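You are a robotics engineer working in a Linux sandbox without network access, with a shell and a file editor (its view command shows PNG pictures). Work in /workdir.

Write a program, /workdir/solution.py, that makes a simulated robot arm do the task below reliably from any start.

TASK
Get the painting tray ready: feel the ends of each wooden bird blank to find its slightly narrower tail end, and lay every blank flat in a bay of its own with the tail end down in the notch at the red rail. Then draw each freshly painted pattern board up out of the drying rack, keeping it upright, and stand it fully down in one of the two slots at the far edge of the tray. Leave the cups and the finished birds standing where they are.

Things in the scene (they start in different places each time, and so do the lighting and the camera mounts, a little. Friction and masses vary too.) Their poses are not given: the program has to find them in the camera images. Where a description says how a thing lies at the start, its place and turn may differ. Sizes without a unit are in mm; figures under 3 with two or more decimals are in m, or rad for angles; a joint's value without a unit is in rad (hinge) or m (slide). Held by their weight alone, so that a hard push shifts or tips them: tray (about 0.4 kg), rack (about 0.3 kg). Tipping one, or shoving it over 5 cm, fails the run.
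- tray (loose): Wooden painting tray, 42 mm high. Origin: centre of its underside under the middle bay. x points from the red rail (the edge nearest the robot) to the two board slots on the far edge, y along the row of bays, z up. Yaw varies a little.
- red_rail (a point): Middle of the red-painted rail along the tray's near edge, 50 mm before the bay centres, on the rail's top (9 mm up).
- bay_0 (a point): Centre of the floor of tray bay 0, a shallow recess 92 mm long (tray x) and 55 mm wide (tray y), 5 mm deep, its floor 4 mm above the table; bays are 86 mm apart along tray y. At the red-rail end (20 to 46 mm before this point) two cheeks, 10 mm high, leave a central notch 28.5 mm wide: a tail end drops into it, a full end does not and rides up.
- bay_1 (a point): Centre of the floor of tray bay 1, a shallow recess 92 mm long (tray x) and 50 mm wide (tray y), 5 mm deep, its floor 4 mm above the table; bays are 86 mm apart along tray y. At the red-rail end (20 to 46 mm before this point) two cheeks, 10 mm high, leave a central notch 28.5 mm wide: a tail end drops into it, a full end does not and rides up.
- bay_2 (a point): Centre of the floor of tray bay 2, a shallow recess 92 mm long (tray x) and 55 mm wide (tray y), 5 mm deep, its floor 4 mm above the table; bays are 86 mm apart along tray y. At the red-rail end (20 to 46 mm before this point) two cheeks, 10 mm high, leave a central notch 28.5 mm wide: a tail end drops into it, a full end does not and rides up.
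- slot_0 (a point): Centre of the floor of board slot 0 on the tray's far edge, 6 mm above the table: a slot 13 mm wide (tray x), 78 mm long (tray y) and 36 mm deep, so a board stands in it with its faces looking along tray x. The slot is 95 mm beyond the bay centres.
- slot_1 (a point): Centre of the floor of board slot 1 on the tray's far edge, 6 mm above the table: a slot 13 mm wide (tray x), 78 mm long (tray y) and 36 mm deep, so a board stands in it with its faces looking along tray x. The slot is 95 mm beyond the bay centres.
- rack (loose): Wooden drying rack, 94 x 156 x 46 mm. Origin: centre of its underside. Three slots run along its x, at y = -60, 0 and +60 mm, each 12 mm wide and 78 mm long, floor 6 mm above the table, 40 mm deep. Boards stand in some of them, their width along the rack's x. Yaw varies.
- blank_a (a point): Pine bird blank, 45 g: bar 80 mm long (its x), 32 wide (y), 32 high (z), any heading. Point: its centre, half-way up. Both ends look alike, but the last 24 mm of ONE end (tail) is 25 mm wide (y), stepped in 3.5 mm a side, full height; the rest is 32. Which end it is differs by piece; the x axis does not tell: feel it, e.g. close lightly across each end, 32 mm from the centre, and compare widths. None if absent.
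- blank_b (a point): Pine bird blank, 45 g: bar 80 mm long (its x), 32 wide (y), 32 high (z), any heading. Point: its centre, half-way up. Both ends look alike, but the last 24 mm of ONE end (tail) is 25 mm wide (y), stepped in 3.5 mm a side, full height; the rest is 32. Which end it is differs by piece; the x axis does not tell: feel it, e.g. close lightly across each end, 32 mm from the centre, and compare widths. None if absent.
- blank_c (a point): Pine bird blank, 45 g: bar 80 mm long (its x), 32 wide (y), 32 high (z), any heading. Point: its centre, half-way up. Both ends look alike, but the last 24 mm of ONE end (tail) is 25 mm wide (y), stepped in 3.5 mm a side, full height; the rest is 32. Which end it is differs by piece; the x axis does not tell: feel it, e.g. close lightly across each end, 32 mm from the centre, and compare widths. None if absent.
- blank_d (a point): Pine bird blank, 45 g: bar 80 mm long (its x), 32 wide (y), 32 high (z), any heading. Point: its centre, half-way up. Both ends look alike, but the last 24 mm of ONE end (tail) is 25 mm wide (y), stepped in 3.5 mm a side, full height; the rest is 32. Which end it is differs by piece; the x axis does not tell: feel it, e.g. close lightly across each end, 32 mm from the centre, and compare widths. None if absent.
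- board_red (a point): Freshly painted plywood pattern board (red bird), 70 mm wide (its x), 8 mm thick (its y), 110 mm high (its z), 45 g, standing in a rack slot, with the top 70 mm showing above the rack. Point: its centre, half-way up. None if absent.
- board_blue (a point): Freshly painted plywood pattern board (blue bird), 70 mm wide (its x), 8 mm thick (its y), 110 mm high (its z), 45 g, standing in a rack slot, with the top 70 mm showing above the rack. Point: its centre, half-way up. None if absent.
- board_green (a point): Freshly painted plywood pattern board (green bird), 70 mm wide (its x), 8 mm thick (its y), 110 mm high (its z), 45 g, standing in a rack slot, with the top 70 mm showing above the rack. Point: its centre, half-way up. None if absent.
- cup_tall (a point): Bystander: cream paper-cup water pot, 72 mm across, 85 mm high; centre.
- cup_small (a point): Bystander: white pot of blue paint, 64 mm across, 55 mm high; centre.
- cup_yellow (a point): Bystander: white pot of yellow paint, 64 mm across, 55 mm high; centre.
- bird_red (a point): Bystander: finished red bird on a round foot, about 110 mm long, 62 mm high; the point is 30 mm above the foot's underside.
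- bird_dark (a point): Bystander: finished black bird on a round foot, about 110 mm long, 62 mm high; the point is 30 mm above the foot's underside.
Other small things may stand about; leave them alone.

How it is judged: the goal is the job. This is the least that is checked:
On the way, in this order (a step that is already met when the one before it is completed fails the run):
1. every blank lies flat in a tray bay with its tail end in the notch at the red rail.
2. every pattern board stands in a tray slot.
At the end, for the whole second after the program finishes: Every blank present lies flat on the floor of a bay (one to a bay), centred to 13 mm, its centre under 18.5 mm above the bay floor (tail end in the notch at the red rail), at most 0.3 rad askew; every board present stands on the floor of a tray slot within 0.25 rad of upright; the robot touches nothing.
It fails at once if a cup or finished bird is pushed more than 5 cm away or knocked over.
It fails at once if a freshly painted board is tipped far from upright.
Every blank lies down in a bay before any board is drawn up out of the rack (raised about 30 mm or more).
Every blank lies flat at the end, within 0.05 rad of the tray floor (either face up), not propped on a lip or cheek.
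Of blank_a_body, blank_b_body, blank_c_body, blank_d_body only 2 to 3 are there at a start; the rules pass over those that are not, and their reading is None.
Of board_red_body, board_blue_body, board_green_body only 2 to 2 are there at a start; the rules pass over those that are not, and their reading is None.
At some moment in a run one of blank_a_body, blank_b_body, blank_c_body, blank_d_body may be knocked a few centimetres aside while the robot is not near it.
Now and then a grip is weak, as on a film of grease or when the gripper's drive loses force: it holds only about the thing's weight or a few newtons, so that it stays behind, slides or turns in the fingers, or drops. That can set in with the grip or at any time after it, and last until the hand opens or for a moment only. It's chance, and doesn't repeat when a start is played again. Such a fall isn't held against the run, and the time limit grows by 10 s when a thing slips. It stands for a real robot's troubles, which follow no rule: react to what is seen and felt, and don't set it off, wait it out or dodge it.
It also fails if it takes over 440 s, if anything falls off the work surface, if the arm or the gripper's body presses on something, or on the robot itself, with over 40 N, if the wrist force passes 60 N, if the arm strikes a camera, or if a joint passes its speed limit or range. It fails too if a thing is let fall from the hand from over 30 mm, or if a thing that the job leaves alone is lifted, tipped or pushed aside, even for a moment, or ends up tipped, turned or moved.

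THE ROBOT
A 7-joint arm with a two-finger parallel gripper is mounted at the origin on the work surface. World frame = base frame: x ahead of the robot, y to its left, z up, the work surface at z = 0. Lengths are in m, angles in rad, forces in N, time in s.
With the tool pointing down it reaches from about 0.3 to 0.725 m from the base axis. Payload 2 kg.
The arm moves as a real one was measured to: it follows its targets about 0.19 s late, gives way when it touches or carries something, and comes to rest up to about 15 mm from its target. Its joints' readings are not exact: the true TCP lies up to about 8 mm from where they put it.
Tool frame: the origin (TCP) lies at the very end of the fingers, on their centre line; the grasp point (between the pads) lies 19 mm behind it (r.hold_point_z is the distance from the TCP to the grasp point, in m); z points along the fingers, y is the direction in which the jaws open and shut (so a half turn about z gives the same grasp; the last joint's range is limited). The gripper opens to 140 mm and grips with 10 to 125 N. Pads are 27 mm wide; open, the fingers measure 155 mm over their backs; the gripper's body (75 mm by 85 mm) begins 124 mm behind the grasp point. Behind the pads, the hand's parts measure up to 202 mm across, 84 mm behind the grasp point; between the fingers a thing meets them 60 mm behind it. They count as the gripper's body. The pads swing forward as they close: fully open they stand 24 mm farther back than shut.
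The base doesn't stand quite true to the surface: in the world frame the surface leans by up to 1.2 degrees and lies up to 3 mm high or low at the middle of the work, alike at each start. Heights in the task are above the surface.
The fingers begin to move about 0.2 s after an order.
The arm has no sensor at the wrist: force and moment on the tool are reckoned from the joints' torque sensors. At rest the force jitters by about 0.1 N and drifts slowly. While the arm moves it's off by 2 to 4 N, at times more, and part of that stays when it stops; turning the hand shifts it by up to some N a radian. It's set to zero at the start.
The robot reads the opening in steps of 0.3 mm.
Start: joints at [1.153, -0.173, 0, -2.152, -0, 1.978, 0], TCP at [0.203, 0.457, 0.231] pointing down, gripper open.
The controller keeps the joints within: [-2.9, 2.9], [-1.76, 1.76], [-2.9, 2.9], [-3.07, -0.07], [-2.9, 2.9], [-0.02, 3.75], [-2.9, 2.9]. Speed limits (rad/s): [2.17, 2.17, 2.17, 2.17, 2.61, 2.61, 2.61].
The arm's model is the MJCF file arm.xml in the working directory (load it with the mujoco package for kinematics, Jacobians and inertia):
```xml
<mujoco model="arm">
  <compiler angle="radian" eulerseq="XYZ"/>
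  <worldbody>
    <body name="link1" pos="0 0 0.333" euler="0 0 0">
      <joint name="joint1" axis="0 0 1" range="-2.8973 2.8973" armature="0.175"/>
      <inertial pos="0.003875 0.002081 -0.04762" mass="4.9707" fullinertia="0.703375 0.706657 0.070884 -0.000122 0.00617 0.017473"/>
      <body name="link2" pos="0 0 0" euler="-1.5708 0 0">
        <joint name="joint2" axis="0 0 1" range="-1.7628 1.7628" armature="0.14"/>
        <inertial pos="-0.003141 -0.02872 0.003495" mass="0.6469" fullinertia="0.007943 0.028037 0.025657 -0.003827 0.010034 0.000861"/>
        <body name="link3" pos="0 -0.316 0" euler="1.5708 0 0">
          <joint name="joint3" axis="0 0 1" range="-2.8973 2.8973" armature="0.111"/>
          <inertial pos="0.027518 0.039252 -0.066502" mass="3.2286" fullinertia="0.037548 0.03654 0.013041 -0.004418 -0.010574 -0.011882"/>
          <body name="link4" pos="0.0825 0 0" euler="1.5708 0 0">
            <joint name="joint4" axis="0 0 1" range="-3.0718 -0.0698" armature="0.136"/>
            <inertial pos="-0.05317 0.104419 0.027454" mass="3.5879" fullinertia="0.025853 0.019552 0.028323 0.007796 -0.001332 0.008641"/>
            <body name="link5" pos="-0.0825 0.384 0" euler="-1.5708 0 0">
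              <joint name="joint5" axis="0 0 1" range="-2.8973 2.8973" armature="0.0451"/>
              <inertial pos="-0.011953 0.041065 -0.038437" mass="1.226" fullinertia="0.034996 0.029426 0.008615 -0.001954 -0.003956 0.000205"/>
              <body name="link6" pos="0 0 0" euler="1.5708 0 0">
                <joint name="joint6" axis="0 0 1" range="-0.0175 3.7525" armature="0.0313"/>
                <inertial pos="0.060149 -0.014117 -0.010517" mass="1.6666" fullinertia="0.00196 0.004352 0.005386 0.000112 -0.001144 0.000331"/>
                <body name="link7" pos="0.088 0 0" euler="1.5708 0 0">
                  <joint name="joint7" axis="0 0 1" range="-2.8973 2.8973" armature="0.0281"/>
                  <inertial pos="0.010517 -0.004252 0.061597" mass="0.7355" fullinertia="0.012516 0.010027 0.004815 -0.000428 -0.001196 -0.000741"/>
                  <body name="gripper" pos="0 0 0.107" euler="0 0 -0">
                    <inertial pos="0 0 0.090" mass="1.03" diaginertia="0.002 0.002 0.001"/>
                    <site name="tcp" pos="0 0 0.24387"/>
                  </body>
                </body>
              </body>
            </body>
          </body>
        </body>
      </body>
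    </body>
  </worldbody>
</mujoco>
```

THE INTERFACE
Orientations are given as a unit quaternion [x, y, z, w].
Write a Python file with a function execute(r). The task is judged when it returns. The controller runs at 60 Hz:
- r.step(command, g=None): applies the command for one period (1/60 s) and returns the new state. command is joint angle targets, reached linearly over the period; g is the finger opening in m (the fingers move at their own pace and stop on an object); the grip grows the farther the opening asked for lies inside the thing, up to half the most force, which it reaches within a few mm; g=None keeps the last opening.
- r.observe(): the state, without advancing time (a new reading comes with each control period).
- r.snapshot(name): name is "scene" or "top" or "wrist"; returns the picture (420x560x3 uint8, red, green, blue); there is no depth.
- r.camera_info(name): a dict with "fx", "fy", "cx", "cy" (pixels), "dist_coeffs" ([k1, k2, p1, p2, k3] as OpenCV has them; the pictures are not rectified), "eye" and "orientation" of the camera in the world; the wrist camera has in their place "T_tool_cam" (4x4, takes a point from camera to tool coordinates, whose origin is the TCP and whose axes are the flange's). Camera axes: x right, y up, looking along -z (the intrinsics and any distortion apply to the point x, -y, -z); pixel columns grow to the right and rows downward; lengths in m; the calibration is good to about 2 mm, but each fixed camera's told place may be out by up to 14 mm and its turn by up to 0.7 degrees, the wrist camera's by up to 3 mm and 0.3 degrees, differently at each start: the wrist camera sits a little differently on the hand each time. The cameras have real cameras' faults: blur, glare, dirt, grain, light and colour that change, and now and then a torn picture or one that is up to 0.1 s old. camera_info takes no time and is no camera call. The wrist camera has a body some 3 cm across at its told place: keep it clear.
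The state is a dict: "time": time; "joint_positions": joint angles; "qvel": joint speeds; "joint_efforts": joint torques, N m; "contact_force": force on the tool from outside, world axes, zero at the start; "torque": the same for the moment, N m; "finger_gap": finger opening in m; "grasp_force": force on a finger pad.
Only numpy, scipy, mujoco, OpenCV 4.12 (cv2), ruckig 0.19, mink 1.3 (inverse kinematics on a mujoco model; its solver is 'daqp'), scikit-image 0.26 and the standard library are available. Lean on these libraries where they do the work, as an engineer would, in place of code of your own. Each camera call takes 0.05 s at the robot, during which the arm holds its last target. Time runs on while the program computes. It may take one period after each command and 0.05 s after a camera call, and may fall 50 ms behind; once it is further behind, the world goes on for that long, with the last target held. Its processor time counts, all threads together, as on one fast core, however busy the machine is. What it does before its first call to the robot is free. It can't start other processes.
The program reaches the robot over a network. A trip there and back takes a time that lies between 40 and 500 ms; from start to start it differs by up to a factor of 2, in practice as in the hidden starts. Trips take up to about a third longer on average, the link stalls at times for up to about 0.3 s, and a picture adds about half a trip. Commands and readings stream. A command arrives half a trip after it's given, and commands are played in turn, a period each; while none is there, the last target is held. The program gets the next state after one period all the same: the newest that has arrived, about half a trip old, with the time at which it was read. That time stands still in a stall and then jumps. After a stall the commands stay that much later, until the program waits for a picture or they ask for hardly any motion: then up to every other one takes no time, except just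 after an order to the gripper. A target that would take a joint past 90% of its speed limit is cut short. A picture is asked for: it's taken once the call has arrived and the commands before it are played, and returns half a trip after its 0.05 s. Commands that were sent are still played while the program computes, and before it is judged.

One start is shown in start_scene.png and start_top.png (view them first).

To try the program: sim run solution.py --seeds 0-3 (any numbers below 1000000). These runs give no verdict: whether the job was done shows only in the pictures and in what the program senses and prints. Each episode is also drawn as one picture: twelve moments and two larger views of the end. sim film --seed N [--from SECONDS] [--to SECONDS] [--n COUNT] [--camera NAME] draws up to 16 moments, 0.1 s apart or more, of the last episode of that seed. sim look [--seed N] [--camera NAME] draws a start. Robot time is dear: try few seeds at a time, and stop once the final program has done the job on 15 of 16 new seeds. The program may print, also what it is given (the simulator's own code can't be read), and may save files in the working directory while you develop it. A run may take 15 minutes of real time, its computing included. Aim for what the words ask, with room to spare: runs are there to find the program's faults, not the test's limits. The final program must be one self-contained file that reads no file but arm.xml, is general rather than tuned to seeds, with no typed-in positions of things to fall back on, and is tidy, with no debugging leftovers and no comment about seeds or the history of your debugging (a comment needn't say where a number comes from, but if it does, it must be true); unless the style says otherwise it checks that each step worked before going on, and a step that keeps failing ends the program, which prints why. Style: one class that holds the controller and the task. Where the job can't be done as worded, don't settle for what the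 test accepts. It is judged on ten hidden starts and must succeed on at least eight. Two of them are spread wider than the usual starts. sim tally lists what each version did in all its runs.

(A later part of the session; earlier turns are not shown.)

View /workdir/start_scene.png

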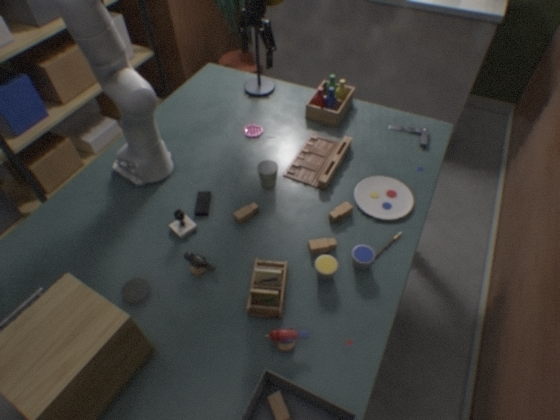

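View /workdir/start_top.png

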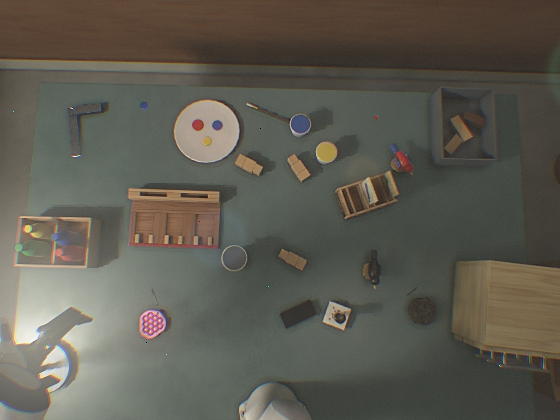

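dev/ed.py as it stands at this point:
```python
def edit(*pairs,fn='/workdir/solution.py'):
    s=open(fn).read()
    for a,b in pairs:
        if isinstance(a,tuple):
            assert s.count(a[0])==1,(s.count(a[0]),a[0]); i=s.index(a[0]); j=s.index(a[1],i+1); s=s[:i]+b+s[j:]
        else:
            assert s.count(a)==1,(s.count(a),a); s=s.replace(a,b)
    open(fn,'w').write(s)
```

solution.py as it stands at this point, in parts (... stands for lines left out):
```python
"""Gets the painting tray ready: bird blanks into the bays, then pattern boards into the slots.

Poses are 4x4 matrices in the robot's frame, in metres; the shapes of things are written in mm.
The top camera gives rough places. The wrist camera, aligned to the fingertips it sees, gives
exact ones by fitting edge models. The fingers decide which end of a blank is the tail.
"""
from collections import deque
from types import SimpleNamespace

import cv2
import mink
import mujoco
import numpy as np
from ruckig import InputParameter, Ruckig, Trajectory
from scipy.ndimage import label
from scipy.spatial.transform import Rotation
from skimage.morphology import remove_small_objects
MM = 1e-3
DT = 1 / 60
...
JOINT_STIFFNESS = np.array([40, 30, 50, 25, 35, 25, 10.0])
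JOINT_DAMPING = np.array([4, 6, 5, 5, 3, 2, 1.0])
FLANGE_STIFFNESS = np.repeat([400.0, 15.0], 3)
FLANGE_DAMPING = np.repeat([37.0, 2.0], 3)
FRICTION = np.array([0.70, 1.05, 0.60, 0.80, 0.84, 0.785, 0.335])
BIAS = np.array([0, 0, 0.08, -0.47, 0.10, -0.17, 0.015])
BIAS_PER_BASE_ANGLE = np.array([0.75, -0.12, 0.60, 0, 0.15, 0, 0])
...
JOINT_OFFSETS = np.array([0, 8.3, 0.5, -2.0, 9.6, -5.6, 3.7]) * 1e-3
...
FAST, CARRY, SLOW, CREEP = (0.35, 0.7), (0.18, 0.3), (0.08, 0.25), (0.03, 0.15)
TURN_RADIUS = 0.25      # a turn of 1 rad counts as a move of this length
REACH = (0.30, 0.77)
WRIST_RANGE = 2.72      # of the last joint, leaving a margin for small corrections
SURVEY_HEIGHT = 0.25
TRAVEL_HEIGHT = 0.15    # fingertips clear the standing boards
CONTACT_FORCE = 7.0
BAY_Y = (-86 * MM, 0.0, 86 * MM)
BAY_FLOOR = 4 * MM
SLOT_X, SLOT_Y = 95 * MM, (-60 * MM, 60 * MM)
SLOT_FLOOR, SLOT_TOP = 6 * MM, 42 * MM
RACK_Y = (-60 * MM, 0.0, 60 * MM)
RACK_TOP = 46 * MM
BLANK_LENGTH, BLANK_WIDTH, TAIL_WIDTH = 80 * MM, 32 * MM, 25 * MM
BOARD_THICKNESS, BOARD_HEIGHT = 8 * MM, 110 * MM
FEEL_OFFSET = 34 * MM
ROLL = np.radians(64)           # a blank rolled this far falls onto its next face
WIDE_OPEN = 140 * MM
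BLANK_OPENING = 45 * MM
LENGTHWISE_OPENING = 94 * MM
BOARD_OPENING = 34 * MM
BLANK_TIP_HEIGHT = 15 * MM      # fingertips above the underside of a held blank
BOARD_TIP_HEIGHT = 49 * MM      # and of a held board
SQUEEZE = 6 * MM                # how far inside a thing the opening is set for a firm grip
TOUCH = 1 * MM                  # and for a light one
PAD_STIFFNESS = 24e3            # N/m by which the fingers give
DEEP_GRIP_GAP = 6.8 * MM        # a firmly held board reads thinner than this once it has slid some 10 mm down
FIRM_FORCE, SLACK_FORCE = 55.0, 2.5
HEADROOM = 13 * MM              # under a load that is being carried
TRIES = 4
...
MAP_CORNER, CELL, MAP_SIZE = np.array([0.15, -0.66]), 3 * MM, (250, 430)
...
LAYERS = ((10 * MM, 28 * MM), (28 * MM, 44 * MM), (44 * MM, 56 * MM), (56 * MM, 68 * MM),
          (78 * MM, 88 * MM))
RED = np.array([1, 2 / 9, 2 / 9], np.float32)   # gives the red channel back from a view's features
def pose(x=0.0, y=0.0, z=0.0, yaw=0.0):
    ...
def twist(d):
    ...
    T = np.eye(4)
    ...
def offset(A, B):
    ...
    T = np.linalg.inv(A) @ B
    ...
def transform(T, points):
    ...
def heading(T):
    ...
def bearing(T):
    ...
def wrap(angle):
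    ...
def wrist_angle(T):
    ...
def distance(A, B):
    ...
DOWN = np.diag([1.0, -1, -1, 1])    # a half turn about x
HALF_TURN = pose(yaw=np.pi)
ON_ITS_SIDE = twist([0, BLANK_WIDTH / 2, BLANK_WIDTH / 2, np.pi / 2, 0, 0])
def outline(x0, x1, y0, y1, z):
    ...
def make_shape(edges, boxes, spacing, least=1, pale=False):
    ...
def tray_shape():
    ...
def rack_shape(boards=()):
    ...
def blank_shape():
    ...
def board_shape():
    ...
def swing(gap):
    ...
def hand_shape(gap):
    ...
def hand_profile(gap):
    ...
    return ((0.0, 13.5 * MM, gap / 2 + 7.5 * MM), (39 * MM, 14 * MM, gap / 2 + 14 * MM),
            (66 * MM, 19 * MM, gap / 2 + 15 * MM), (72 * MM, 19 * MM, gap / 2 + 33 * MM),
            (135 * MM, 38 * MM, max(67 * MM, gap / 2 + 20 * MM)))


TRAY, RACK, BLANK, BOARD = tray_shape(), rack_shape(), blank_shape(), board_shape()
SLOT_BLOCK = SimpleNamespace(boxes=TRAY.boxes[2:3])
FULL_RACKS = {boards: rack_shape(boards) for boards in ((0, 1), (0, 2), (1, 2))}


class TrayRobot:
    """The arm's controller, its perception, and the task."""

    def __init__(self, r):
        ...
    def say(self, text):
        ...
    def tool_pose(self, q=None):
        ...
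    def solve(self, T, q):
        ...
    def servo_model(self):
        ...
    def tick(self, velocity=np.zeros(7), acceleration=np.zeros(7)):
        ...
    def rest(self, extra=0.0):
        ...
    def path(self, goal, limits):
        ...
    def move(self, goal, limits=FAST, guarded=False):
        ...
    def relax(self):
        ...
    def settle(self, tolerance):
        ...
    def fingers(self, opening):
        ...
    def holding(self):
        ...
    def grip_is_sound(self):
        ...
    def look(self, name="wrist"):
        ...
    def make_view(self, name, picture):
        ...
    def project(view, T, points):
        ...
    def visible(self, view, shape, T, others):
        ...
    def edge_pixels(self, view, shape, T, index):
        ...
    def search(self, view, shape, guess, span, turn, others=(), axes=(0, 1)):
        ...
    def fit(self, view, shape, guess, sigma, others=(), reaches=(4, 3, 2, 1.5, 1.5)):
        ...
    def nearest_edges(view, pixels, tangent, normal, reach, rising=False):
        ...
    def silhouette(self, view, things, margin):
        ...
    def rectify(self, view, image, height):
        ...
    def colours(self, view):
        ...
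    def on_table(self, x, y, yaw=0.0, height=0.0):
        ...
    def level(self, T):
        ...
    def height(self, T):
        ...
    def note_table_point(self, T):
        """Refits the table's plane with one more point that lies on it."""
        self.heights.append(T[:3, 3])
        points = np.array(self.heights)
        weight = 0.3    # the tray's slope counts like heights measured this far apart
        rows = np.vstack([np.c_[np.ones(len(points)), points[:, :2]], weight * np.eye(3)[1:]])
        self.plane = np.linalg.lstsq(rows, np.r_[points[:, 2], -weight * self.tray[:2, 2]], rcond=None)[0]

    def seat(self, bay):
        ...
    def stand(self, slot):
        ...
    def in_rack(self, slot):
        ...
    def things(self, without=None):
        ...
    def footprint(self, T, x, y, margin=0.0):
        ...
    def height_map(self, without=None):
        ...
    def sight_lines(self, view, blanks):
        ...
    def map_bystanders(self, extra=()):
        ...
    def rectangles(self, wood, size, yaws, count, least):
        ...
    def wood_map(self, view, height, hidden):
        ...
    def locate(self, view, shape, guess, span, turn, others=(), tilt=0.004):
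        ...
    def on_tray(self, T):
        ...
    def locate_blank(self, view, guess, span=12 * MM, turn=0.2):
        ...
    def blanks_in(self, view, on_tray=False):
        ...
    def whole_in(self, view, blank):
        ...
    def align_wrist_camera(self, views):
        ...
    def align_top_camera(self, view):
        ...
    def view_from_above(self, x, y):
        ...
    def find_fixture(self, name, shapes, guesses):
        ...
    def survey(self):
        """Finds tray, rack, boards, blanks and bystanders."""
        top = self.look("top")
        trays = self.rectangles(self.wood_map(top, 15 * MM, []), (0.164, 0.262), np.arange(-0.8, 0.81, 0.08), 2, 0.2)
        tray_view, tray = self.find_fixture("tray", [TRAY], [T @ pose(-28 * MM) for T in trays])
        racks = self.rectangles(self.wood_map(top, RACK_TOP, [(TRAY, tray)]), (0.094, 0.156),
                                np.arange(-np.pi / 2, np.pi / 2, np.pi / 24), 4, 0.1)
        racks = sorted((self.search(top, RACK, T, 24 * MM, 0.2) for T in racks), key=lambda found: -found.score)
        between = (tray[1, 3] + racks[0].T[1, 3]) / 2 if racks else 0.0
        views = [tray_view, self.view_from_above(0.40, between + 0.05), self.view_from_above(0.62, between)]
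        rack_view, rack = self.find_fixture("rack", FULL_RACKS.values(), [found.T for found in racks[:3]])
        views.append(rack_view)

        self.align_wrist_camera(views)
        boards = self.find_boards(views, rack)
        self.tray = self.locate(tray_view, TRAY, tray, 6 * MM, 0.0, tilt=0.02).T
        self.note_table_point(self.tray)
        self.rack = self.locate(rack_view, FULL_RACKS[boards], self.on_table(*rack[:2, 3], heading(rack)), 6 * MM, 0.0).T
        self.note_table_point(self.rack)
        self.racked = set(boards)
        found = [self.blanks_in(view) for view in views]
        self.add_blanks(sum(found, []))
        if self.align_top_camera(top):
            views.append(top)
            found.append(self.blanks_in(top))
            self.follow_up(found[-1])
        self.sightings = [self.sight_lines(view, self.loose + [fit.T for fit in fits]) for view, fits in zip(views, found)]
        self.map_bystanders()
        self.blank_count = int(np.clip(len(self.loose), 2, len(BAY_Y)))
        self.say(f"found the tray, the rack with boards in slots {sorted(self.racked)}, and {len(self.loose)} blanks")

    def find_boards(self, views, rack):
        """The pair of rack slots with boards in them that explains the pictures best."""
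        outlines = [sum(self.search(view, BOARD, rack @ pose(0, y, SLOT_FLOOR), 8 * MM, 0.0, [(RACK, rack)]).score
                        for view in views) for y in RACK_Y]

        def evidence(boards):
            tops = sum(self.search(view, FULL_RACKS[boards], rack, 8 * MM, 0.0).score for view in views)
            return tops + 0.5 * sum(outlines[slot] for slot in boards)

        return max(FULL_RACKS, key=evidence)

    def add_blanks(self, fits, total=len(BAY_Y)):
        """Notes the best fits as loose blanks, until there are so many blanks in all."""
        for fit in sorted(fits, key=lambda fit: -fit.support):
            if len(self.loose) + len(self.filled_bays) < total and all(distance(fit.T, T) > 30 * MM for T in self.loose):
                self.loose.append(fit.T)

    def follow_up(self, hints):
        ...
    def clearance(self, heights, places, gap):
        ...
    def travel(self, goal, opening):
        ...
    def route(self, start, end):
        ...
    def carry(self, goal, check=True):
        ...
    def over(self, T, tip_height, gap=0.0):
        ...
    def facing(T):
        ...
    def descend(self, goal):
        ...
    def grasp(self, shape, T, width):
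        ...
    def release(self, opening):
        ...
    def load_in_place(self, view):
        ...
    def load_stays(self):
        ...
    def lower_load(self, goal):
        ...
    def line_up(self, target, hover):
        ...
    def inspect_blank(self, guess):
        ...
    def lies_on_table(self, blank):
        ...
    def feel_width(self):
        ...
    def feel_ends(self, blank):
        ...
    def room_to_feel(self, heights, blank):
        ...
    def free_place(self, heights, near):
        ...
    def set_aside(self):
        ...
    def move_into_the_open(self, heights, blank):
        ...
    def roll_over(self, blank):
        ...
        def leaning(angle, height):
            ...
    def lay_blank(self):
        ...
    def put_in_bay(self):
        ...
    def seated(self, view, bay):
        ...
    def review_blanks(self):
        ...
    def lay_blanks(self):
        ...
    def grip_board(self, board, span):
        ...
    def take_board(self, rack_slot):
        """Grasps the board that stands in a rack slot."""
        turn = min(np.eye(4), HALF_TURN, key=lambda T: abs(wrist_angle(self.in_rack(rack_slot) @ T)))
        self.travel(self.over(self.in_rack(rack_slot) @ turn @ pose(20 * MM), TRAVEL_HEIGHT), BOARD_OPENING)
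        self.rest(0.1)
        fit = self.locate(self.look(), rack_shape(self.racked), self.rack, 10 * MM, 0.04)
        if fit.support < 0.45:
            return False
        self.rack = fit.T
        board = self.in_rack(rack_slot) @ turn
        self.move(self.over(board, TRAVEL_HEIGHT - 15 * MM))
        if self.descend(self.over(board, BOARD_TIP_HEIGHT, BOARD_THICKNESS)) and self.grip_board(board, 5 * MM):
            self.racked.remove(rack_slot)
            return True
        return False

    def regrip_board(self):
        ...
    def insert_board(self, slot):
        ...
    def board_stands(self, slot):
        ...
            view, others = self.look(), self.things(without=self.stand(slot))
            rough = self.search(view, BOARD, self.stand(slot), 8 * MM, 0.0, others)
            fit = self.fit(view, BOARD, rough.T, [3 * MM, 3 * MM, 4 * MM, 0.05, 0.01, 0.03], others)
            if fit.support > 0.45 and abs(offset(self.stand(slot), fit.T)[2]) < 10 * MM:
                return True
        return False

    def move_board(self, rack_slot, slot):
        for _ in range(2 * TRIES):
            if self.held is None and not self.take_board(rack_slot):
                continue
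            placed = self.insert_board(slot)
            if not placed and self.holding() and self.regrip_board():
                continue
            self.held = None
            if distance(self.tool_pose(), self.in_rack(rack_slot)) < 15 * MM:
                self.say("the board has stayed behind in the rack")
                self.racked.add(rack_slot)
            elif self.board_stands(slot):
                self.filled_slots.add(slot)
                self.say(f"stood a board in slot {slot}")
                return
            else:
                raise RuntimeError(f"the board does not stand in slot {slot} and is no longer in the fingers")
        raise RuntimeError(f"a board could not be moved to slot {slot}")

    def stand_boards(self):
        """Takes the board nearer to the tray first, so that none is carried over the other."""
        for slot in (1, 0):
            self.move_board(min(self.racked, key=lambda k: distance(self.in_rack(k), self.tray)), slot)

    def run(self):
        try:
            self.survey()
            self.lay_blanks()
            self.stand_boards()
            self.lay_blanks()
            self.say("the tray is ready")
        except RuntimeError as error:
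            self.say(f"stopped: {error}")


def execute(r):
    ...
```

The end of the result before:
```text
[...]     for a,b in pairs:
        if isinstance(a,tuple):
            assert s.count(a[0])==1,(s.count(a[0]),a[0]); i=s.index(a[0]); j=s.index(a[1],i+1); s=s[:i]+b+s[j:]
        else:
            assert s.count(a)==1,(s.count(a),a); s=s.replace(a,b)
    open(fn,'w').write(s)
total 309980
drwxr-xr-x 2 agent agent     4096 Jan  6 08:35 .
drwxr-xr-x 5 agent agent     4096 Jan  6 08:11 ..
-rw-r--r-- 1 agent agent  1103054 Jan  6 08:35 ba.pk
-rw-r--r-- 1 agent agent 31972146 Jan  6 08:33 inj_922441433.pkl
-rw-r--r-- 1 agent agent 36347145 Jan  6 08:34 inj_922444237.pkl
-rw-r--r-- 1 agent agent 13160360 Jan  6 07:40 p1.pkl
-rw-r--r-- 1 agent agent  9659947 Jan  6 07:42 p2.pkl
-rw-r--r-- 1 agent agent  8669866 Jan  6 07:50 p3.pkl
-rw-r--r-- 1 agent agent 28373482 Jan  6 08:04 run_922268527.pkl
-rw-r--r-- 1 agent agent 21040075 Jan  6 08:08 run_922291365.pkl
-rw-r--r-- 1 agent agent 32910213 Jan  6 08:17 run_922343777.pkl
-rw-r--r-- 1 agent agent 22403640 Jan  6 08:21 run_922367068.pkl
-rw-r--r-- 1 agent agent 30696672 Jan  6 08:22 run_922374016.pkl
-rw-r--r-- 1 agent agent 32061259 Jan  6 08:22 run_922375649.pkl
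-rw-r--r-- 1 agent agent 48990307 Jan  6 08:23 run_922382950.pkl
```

```bash
cd /workdir && cat dev/pics.py; cat > dev/off11.py <<'E'
import sys; sys.path.insert(0,'dev')
from pics import *
import glob
O=[]
for f in sys.argv[1:] or sorted(glob.glob('data/run_*.pkl'))[1:]+sorted(glob.glob('data/inj_*.pkl')):
    D=pickle.load(open(f,'rb')); b=TrayRobot(Fake(D['info'],D['pics'][0]['state'])); it=iter(range(1,99))
    def mk(i): b.state=D['pics'][i]['state']; return b.make_view(D['pics'][i]['name'],D['pics'][i]['pic'])
    b.look=lambda n:mk(0); b.view_from_above=lambda x,y:mk(next(it))
    def fb(views,rack):
        print(f,show(rack),[e[1] for e in D['ev'] if 'found' in e[1]])
        for v in views:
            print('  ',np.round([b.search(v,BOARD,rack@pose(0,y,SLOT_FLOOR),8*MM,0,[(RACK,rack)]).score for y in RACK_Y],2).tolist(),np.round([b.search(v,FULL_RACKS[k],rack,8*MM,0).score for k in FULL_RACKS],2).tolist(),np.round([b.locate(v,FULL_RACKS[k],rack,8*MM,0.02).support for k in FULL_RACKS],2).tolist())
        row=[]
        for v in views[1:]:
            im=v.rgb[...,::-1].clip(0,255).astype('u1').copy()
            for p in b.project(v,rack,RACK.points): cv2.circle(im,tuple(p.round().astype(int).tolist()),1,(255,0,0),-1)
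            row.append(cv2.resize(im,None,fx=.6,fy=.6,interpolation=cv2.INTER_AREA))
        O.append(np.hstack(row[-3:]))
        raise StopIteration
    b.find_boards=fb
    try: b.survey()
    except StopIteration: pass
if len(O)%2: O.append(O[0]*0)
cv2.imwrite('m.png',np.vstack([np.hstack(O[i:i+2]) for i in range(0,len(O),2)]))
E
python dev/off11.py
```

View /workdir/m.png

```text
import sys,pickle,numpy as np
sys.path.insert(0,'dev')
from off1 import *
def load(fn,n):
    D=pickle.load(open(fn,'rb')) if isinstance(fn,str) else fn; P=D['pics'][n]; b=TrayRobot(Fake(D['info'],P['state']))
    b.__dict__.update(pickle.loads(P['ctx']))
    if P['held']: b.held=SimpleNamespace(shape=globals()[P['held'][0]],T=P['held'][1],width=P['held'][2])
    return D,b,b.make_view(P['name'],P['pic'])
if __name__=='__main__':
    O=[]; D=pickle.load(open(sys.argv[1],'rb'))
    for n in map(int,sys.argv[2:]):
        D,b,v=load(D,n); th=b.things() if b.tray is not None else []
        if b.held: th.append((b.held.shape,v.tool@b.held.T))
        o=draw(b,v,th,2)[:760,160:980].copy(); cv2.putText(o,'%d %.1f'%(n,b.state['time']),(10,30),0,1,(0,255,255)); O.append(o)
    if len(O)%2: O.append(O[0]*0)
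    cv2.imwrite('m.png',np.vstack([np.hstack(O[i:i+2]) for i in range(0,len(O),2)]))
data/run_922291365.pkl [ 547.45 -257.     -4.26   23.1     0.09    0.4 ] ['found the tray, the rack with boards in slots [0, 1], and 3 blanks']
   [0.0, 0.0, 0.0] [0.0, 0.0, 0.0] [0.0, 0.0, 0.0]
   [0.0, 0.87, 0.75] [0.79, 0.5, 0.61] [0.9800000190734863, 0.7300000190734863, 0.8500000238418579]
   [0.86, 0.63, 0.03] [0.56, 0.36, 0.46] [0.800000011920929, 0.4699999988079071, 0.550000011920929]
   [0.6, 0.57, 0.62] [0.78, 0.62, 0.58] [0.9300000071525574, 0.7799999713897705, 0.7699999809265137]
data/run_922343777.pkl [ 532.35 -276.75   -5.62   10.07   -0.      0.21] ['found the tray, the rack with boards in slots [1, 2], and 3 blanks']
   [0.0, 0.0, 0.0] [0.0, 0.0, 0.0] [0.0, 0.0, 0.0]
   [0.0, 0.0, 0.69] [0.29, 0.44, 0.45] [0.4300000071525574, 0.6499999761581421, 0.6700000166893005]
   [0.0, 0.0, 0.51] [0.36, 0.45, 0.48] [0.4099999964237213, 0.5899999737739563, 0.6399999856948853]
   [0.45, 0.55, 0.47] [0.58, 0.55, 0.71] [0.699999988079071, 0.7599999904632568, 0.8899999856948853]
data/run_922367068.pkl [ 587.23 -238.84   -5.02   14.06    0.07    0.25] ['found the tray, the rack with boards in slots [1, 2], and 3 blanks']
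   [0.0, 0.0, 0.0] [0.0, 0.0, 0.0] [0.0, 0.0, 0.0]
   [0.0, 0.0, 0.0] [0.61, 0.63, 0.63] [0.9200000166893005, 0.9599999785423279, 0.9599999785423279]
   [0.0, 0.71, 0.67] [0.42, 0.49, 0.59] [0.46000000834465027, 0.5899999737739563, 0.6800000071525574]
   [0.5, 0.68, 0.52] [0.55, 0.51, 0.7] [0.7300000190734863, 0.7300000190734863, 0.8399999737739563]
data/run_922374016.pkl [ 547.11 -329.51   -6.42   27.59    0.09    0.09] ['found the tray, the rack with boards in slots [0, 2], and 3 blanks']
   [0.0, 0.0, 0.0] [0.0, 0.0, 0.0] [0.0, 0.0, 0.0]
   [0.0, 0.0, 0.79] [0.31, 0.51, 0.49] [0.5299999713897705, 0.8899999856948853, 0.8600000143051147]
   [0.0, 0.03, 0.63] [0.44, 0.58, 0.57] [0.6800000071525574, 0.8700000047683716, 0.8500000238418579]
   [0.61, 0.64, 0.52] [0.59, 0.71, 0.57] [0.7599999904632568, 0.8600000143051147, 0.7599999904632568]
data/run_922375649.pkl [ 452.92 -340.63   -6.41   22.27    0.08    0.27] ['found the tray, the rack with boards in slots [0, 1], and 3 blanks']
   [0.0, 0.0, 0.0] [0.0, 0.0, 0.0] [0.0, 0.0, 0.0]
   [0.0, 0.0, 0.56] [0.66, 0.66, 0.66] [0.9399999976158142, 0.9700000286102295, 0.9700000286102295]
   [0.0, 0.0, 0.0] [0.66, 0.65, 0.65] [0.8199999928474426, 0.8100000023841858, 0.8100000023841858]
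   [0.59, 0.55, 0.6] [0.63, 0.54, 0.54] [0.7699999809265137, 0.6800000071525574, 0.6600000262260437]
data/run_922382950.pkl [ 541.69 -390.77   -5.58   14.16    0.02    0.24] ['found the tray, the rack with boards in slots [1, 2], and 3 blanks']
   [0.0, 0.0, 0.0] [0.0, 0.0, 0.0] [0.0, 0.0, 0.0]
   [0.0, 0.0, 0.0] [0.25, 0.37, 0.37] [0.3700000047683716, 0.5600000023841858, 0.5600000023841858]
   [0.0, 0.0, 0.68] [0.33, 0.46, 0.46] [0.5299999713897705, 0.6499999761581421, 0.6499999761581421]
   [0.41, 0.44, 0.46] [0.42, 0.42, 0.54] [0.6499999761581421, 0.6100000143051147, 0.7300000190734863]
data/inj_922441433.pkl [ 479.78 -385.67   -5.32  -16.76   -0.13    0.34] ['found the tray, the rack with boards in slots [1, 2], and 2 blanks']
   [0.0, 0.0, 0.0] [0.0, 0.0, 0.0] [0.0, 0.0, 0.0]
   [0.0, 0.0, 0.0] [0.33, 0.48, 0.48] [0.47999998927116394, 0.6399999856948853, 0.6399999856948853]
   [0.0, 0.0, 0.0] [0.3, 0.42, 0.42] [0.41999998688697815, 0.5799999833106995, 0.5799999833106995]
   [0.5, 0.66, 0.61] [0.51, 0.46, 0.62] [0.6600000262260437, 0.7599999904632568, 0.8600000143051147]
data/inj_922444237.pkl [ 438.34 -357.08   -5.01    5.2    -0.02    0.25] ['found the tray, the rack with boards in slots [1, 2], and 2 blanks']
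   [0.0, 0.0, 0.0] [0.0, 0.0, 0.0] [0.0, 0.0, 0.0]
   [0.0, 0.0, 0.0] [0.43, 0.55, 0.55] [0.5099999904632568, 0.6800000071525574, 0.6800000071525574]
   [0.0, 0.0, 0.8] [0.56, 0.61, 0.61] [0.800000011920929, 0.8100000023841858, 0.8100000023841858]
   [0.57, 0.6, 0.65] [0.59, 0.61, 0.64] [0.8299999833106995, 0.8600000143051147, 0.9300000071525574]
```

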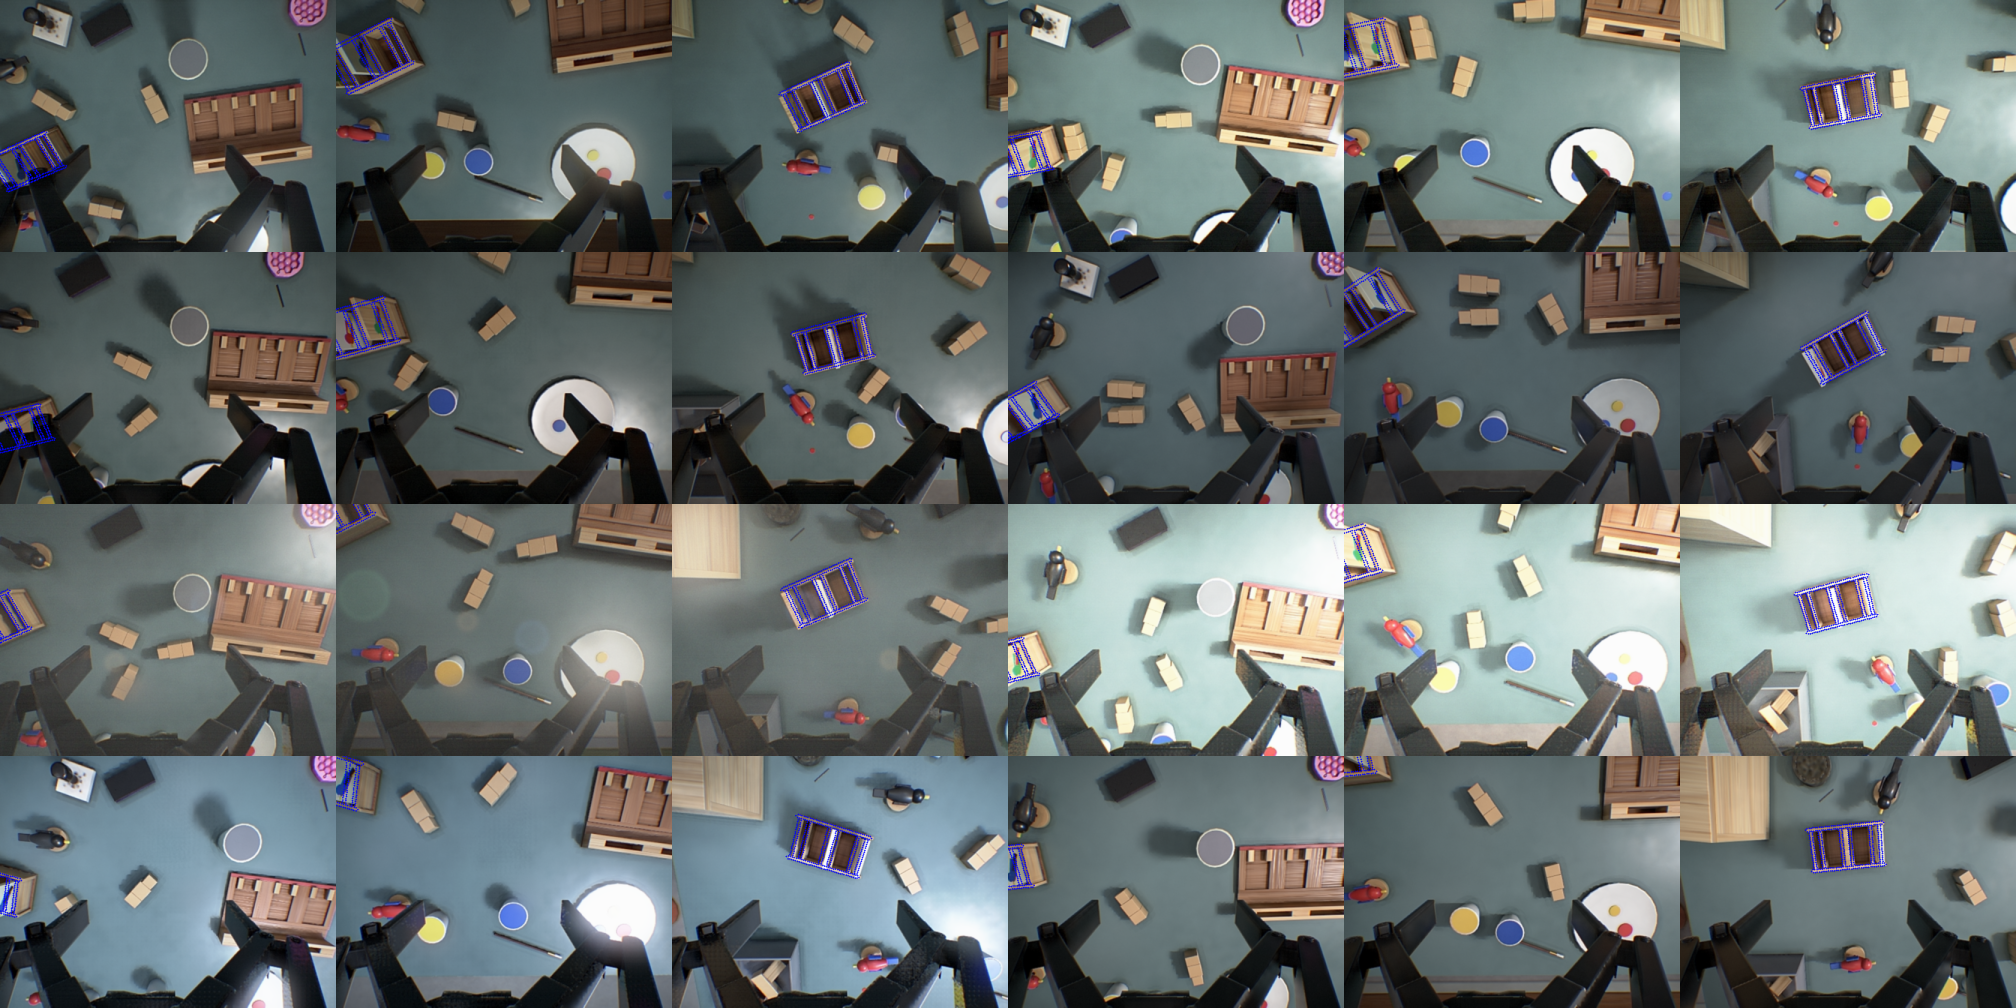

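```bash
cd /workdir && cat > dev/off12.py <<'E'
import sys; sys.path.insert(0,'dev')
from pics import *
import glob
TOP=make_shape(outline(-35,35,-4,4,110),[(-35,35,-4,4,0,110)],3,pale=True)
O=[]
for f in sys.argv[1:] or sorted(glob.glob('data/run_*.pkl'))[1:]+sorted(glob.glob('data/inj_*.pkl')):
    D=pickle.load(open(f,'rb')); b=TrayRobot(Fake(D['info'],D['pics'][0]['state'])); it=iter(range(1,99))
    def mk(i): b.state=D['pics'][i]['state']; return b.make_view(D['pics'][i]['name'],D['pics'][i]['pic'])
    b.look=lambda n:mk(0); b.view_from_above=lambda x,y:mk(next(it))
    def fb(views,rack):
        print(f,[e[1][-25:] for e in D['ev'] if 'found' in e[1]])
        vs=views[1:]+[mk(i) for i,p in enumerate(D['pics']) if 'take_board' in p['who'][-2:] and 'grip_board' not in p['who']][:1]
        for v in vs:
            R=max((b.locate(v,s,rack,10*MM,0.04) for s in FULL_RACKS.values()),key=lambda f:f.support).T
            print('  ',np.round([b.search(v,TOP,R@pose(0,y,SLOT_FLOOR),4*MM,0).score for y in RACK_Y],2).tolist(),[round(float(b.locate(v,FULL_RACKS[k],R,4*MM,0.0).support),2) for k in FULL_RACKS])
        row=[]
        for v in vs[2:]:
            c=b.project(v,rack,np.array([[0,0,.08]]))[0]
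            row.append(cv2.resize(cv2.getRectSubPix(v.rgb[...,::-1].clip(0,255).astype('u1').copy(),(250,200),tuple(c)),None,fx=1.6,fy=1.6))
        O.append(np.hstack((row*2)[:2]))
        raise StopIteration
    b.find_boards=fb
    try: b.survey()
    except StopIteration: pass
cv2.imwrite('m.png',np.vstack([np.hstack(O[i:i+2]) for i in range(0,len(O),2)]))
E
python dev/off12.py
```

View /workdir/m.png

```text
data/run_922291365.pkl ['lots [0, 1], and 3 blanks']
   [0.0, 0.0, 0.38] [0.98, 0.73, 0.86]
   [0.0, 0.82, 0.13] [0.79, 0.52, 0.65]
   [0.87, 0.83, 0.36] [0.93, 0.79, 0.77]
data/run_922343777.pkl ['lots [1, 2], and 3 blanks']
   [0.0, 0.0, 0.2] [0.43, 0.65, 0.67]
   [0.0, 0.0, 0.43] [0.47, 0.59, 0.65]
   [0.57, 0.69, 0.72] [0.69, 0.75, 0.89]
   [0.04, 0.4, 0.5] [0.68, 0.67, 0.81]
data/run_922367068.pkl ['lots [1, 2], and 3 blanks']
   [0.0, 0.0, 0.0] [0.92, 0.96, 0.96]
   [0.0, 0.0, 0.78] [0.46, 0.59, 0.68]
   [0.6, 0.85, 0.85] [0.73, 0.73, 0.85]
data/run_922374016.pkl ['lots [0, 2], and 3 blanks']
   [0.0, 0.0, 0.55] [0.48, 0.89, 0.89]
   [0.0, 0.0, 0.58] [0.68, 0.87, 0.86]
   [0.6, 0.65, 0.82] [0.76, 0.87, 0.75]
   [0.68, 0.25, 0.61] [0.79, 0.92, 0.75]
data/run_922375649.pkl ['lots [0, 1], and 3 blanks']
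   [0.0, 0.0, 0.0] [0.93, 0.97, 0.97]
   [0.0, 0.0, 0.0] [0.82, 0.81, 0.81]
   [0.42, 0.48, 0.71] [0.78, 0.68, 0.66]
   [0.36, 0.62, 0.34] [0.84, 0.76, 0.73]
data/run_922382950.pkl ['lots [1, 2], and 3 blanks']
   [0.0, 0.0, 0.0] [0.37, 0.56, 0.56]
   [0.0, 0.0, 0.0] [0.48, 0.65, 0.65]
   [0.12, 0.4, 0.33] [0.65, 0.62, 0.73]
   [0.04, 0.35, 0.44] [0.64, 0.61, 0.77]
data/inj_922441433.pkl ['lots [1, 2], and 2 blanks']
   [0.0, 0.0, 0.0] [0.48, 0.63, 0.63]
   [0.0, 0.0, 0.0] [0.41, 0.58, 0.58]
   [0.6, 0.81, 0.81] [0.68, 0.76, 0.87]
   [0.01, 0.56, 0.79] [0.66, 0.65, 0.81]
data/inj_922444237.pkl ['lots [1, 2], and 2 blanks']
   [0.0, 0.0, 0.0] [0.49, 0.68, 0.68]
   [0.0, 0.0, 0.0] [0.79, 0.81, 0.81]
   [0.62, 0.58, 0.8] [0.83, 0.86, 0.92]
   [0.04, 0.26, 0.53] [0.73, 0.76, 0.89]
```

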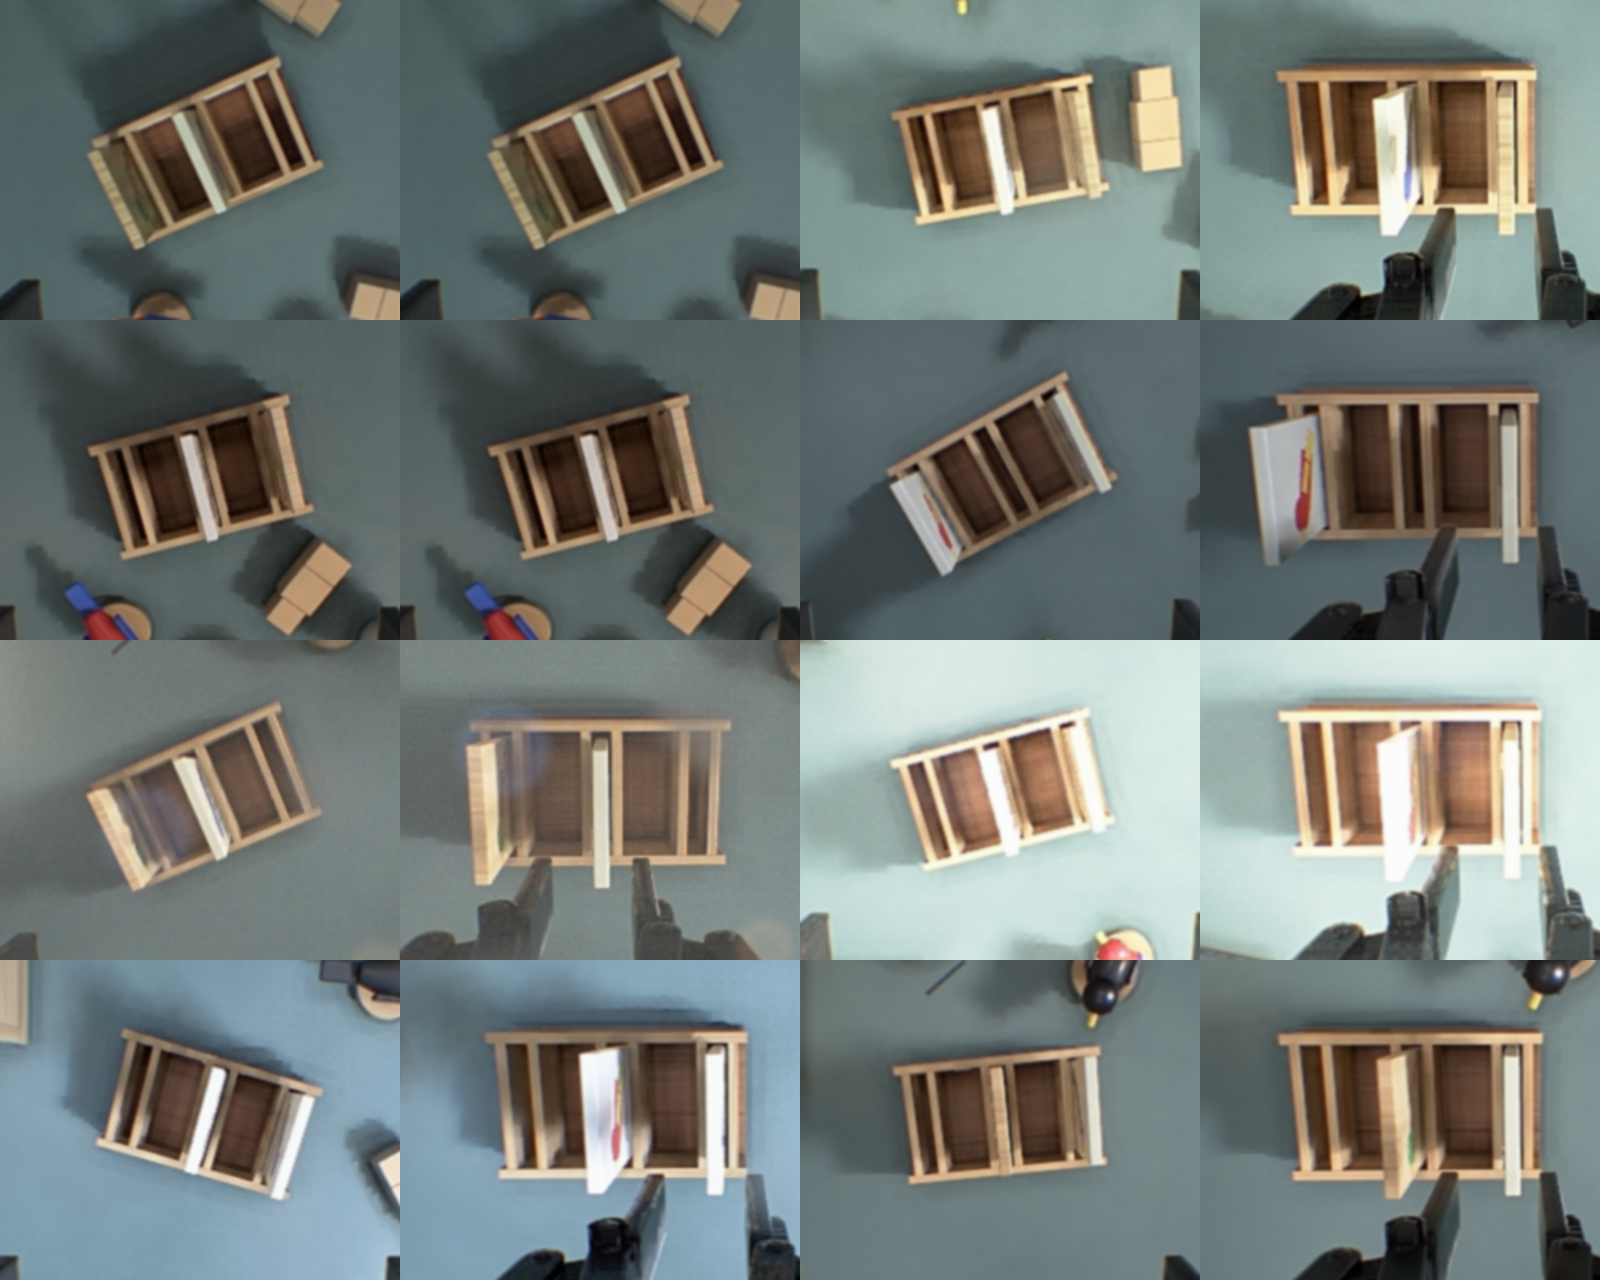

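```bash
cd /workdir && cat > /tmp/e.py <<'E'
import sys; sys.path.insert(0,'dev')
from ed import edit
edit(
("from collections import deque\n","from collections import deque\nfrom itertools import combinations\n"),
("FULL_RACKS = {boards: rack_shape(boards) for boards in ((0, 1), (0, 2), (1, 2))}",
 "LOADED_RACKS = {n: {boards: rack_shape(boards) for boards in combinations(range(len(RACK_Y)), n)} for n in (1, 2)}"),
('FULL_RACKS.values(), [found','LOADED_RACKS[2].values(), [found'),
("        boards = self.find_boards(views, rack)\n",""),
("""        self.rack = self.locate(rack_view, FULL_RACKS[boards], self.on_table(*rack[:2, 3], heading(rack)), 6 * MM, 0.0).T
        self.note_table_point(self.rack)
        self.racked = set(boards)
""","""        if not self.read_rack(rack_view, self.on_table(*rack[:2, 3], heading(rack)), 2):
            raise RuntimeError("the boards in the rack cannot be made out")
        self.note_table_point(self.rack)
"""),
(("    def find_boards(","    def add_blanks("),'''    def read_rack(self, view, guess, count):
        """Finds the rack's pose, and which slots hold its boards. Returns whether the picture allows that."""
        fits = {boards: self.locate(view, shape, guess, 10 * MM, 0.04) for boards, shape in LOADED_RACKS[count].items()}
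        boards = max(fits, key=lambda boards: fits[boards].support + 0.02 * (set(boards) == self.racked))
        if fits[boards].support < 0.45:
            return False
        self.rack, self.racked = fits[boards].T, set(boards)
        return True

'''),
("""        fit = self.locate(self.look(), rack_shape(self.racked), self.rack, 10 * MM, 0.04)
        if fit.support < 0.45:
            return False
        self.rack = fit.T
""","""        expected = self.racked
        if not self.read_rack(self.look(), self.rack, len(expected)) or self.racked != expected:
            return False
"""),
("""    def move_board(self, rack_slot, slot):
        for _ in range(2 * TRIES):
            if self.held is None and not self.take_board(rack_slot):
                continue
""","""    def move_board(self, slot):
        \"\"\"Fills a tray slot with the board nearest to the tray, so that none is carried over another.\"\"\"
        for _ in range(2 * TRIES):
            if self.held is None:
                rack_slot = min(self.racked, key=lambda k: distance(self.in_rack(k), self.tray))
                if not self.take_board(rack_slot):
                    continue
"""),
(("    def stand_boards(","    def run("),""),
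("            self.stand_boards()\n","            for slot in (1, 0):\n                self.move_board(slot)\n"),
("weight = 0.3    #","weight = 0.15   #"),
)
E
python /tmp/e.py; grep -n FULL_RACKS solution.py dev/*.py | head; python dev/off10.py
cat > dev/off13.py <<'E'
import sys; sys.path.insert(0,'dev')
from pics import *
import glob
for f in sorted(glob.glob('data/run_*.pkl'))[1:]+sorted(glob.glob('data/inj_*.pkl')):
    D=pickle.load(open(f,'rb'))
    for i,p in enumerate(D['pics']):
        if 'take_board' in p['who'][-2:] and 'grip_board' not in p['who']:
            _,b,v=load(D,i); print(f,b.racked,{k:round(float(b.locate(v,s,b.rack,10*MM,.04).support),2) for k,s in LOADED_RACKS[len(b.racked)].items()})
E
python dev/off13.py
```

```text
dev/off11.py:12:            print('  ',np.round([b.search(v,BOARD,rack@pose(0,y,SLOT_FLOOR),8*MM,0,[(RACK,rack)]).score for y in RACK_Y],2).tolist(),np.round([b.search(v,FULL_RACKS[k],rack,8*MM,0).score for k in FULL_RACKS],2).tolist(),np.round([b.locate(v,FULL_RACKS[k],rack,8*MM,0.02).support for k in FULL_RACKS],2).tolist())
dev/off12.py:14:            R=max((b.locate(v,s,rack,10*MM,0.04) for s in FULL_RACKS.values()),key=lambda f:f.support).T
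dev/off12.py:15:            print('  ',np.round([b.search(v,TOP,R@pose(0,y,SLOT_FLOOR),4*MM,0).score for y in RACK_Y],2).tolist(),[round(float(b.locate(v,FULL_RACKS[k],R,4*MM,0.0).support),2) for k in FULL_RACKS])
  12.7 s  found the tray, the rack with boards in slots [0, 1], and 3 blanks
data/run_922291365.pkl [-2.19 -0.13 13.19] [452.84 232.     1.01   7.82  -0.04   0.51] [ 546.91 -253.36   -5.8    23.12   -0.03    0.66] [np.float64(-1.9), np.float64(-1.2), np.float64(-2.0)] [15, -12, 5]
  11.6 s  found the tray, the rack with boards in slots [1, 2], and 3 blanks
data/run_922343777.pkl [-11.54  17.56  13.59] [413.14 320.44   0.14  -8.12  -1.03   0.67] [ 531.35 -275.98   -6.03   10.08   -1.      0.68] [np.float64(-1.3), np.float64(-0.1), np.float64(-3.9)] [42, -13, 22]
  11.6 s  found the tray, the rack with boards in slots [1, 2], and 3 blanks
data/run_922367068.pkl [-3.44  1.94 10.53] [436.07 335.24   0.91  -3.79  -0.1    0.64] [ 590.02 -237.56   -4.77   14.08   -0.1     0.61] [np.float64(-1.0), np.float64(-2.8), np.float64(-3.1)] [49, 34, 0]
  13.2 s  found the tray, the rack with boards in slots [0, 2], and 3 blanks
data/run_922374016.pkl [-7.54  8.27 12.68] [481.49 253.01  -0.18   2.76  -0.5    0.49] [ 547.03 -328.16   -7.33   27.6    -0.48    0.51] [np.float64(-1.5), np.float64(-2.5), np.float64(-5.2)] [14, 20, 16]
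  11.8 s  found the tray, the rack with boards in slots [0, 1], and 3 blanks
data/run_922375649.pkl [-6.29  6.68 11.95] [427.   278.3   -0.11  -8.02  -0.38   0.69] [ 455.22 -337.45   -7.28   22.31   -0.33    0.82] [np.float64(-2.8), np.float64(-1.7), np.float64(-2.9)] [32, 33, 38]
  12.8 s  found the tray, the rack with boards in slots [1, 2], and 3 blanks
data/run_922382950.pkl [-13.12  19.93  14.76] [441.39 270.57   0.06  -8.2   -1.24   0.19] [ 541.48 -389.87   -8.47   14.16   -1.13    0.44] [np.float64(-0.6), np.float64(0.2), np.float64(-3.3)] [50, 20, 4]
  13.1 s  found the tray, the rack with boards in slots [1, 2], and 2 blanks
data/inj_922441433.pkl [-4.    2.49 12.9 ] [527.98 277.1    1.07  -7.86  -0.12   0.45] [ 480.66 -381.04   -7.89  -16.76   -0.19    0.61] [np.float64(-3.2), np.float64(-0.5)] [38, 50]
  12.4 s  found the tray, the rack with boards in slots [1, 2], and 2 blanks
data/inj_922444237.pkl [-7.88  9.68 11.24] [448.64 300.24  -0.06   1.47  -0.55   0.49] [ 439.37 -355.35   -7.71    5.2    -0.6     0.47] [np.float64(-2.8), np.float64(1.0)] [50, -18]
data/run_922343777.pkl {1, 2} {(0, 1): 0.67, (0, 2): 0.66, (1, 2): 0.83}
data/run_922343777.pkl {1} {(0,): 0.75, (1,): 0.89, (2,): 0.75}
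data/run_922374016.pkl {0, 2} {(0, 1): 0.77, (0, 2): 0.93, (1, 2): 0.76}
data/run_922374016.pkl {0} {(0,): 0.94, (1,): 0.82, (2,): 0.83}
data/run_922375649.pkl {0, 1} {(0, 1): 0.83, (0, 2): 0.75, (1, 2): 0.7}
data/run_922375649.pkl {0} {(0,): 0.93, (1,): 0.83, (2,): 0.82}
data/run_922382950.pkl {1, 2} {(0, 1): 0.64, (0, 2): 0.61, (1, 2): 0.77}
data/run_922382950.pkl {1} {(0,): 0.62, (1,): 0.73, (2,): 0.68}
data/inj_922441433.pkl {1, 2} {(0, 1): 0.66, (0, 2): 0.63, (1, 2): 0.82}
data/inj_922441433.pkl {1} {(0,): 0.71, (1,): 0.93, (2,): 0.8}
data/inj_922444237.pkl {1, 2} {(0, 1): 0.74, (0, 2): 0.77, (1, 2): 0.89}
data/inj_922444237.pkl {1} {(0,): 0.79, (1,): 0.93, (2,): 0.84}
```

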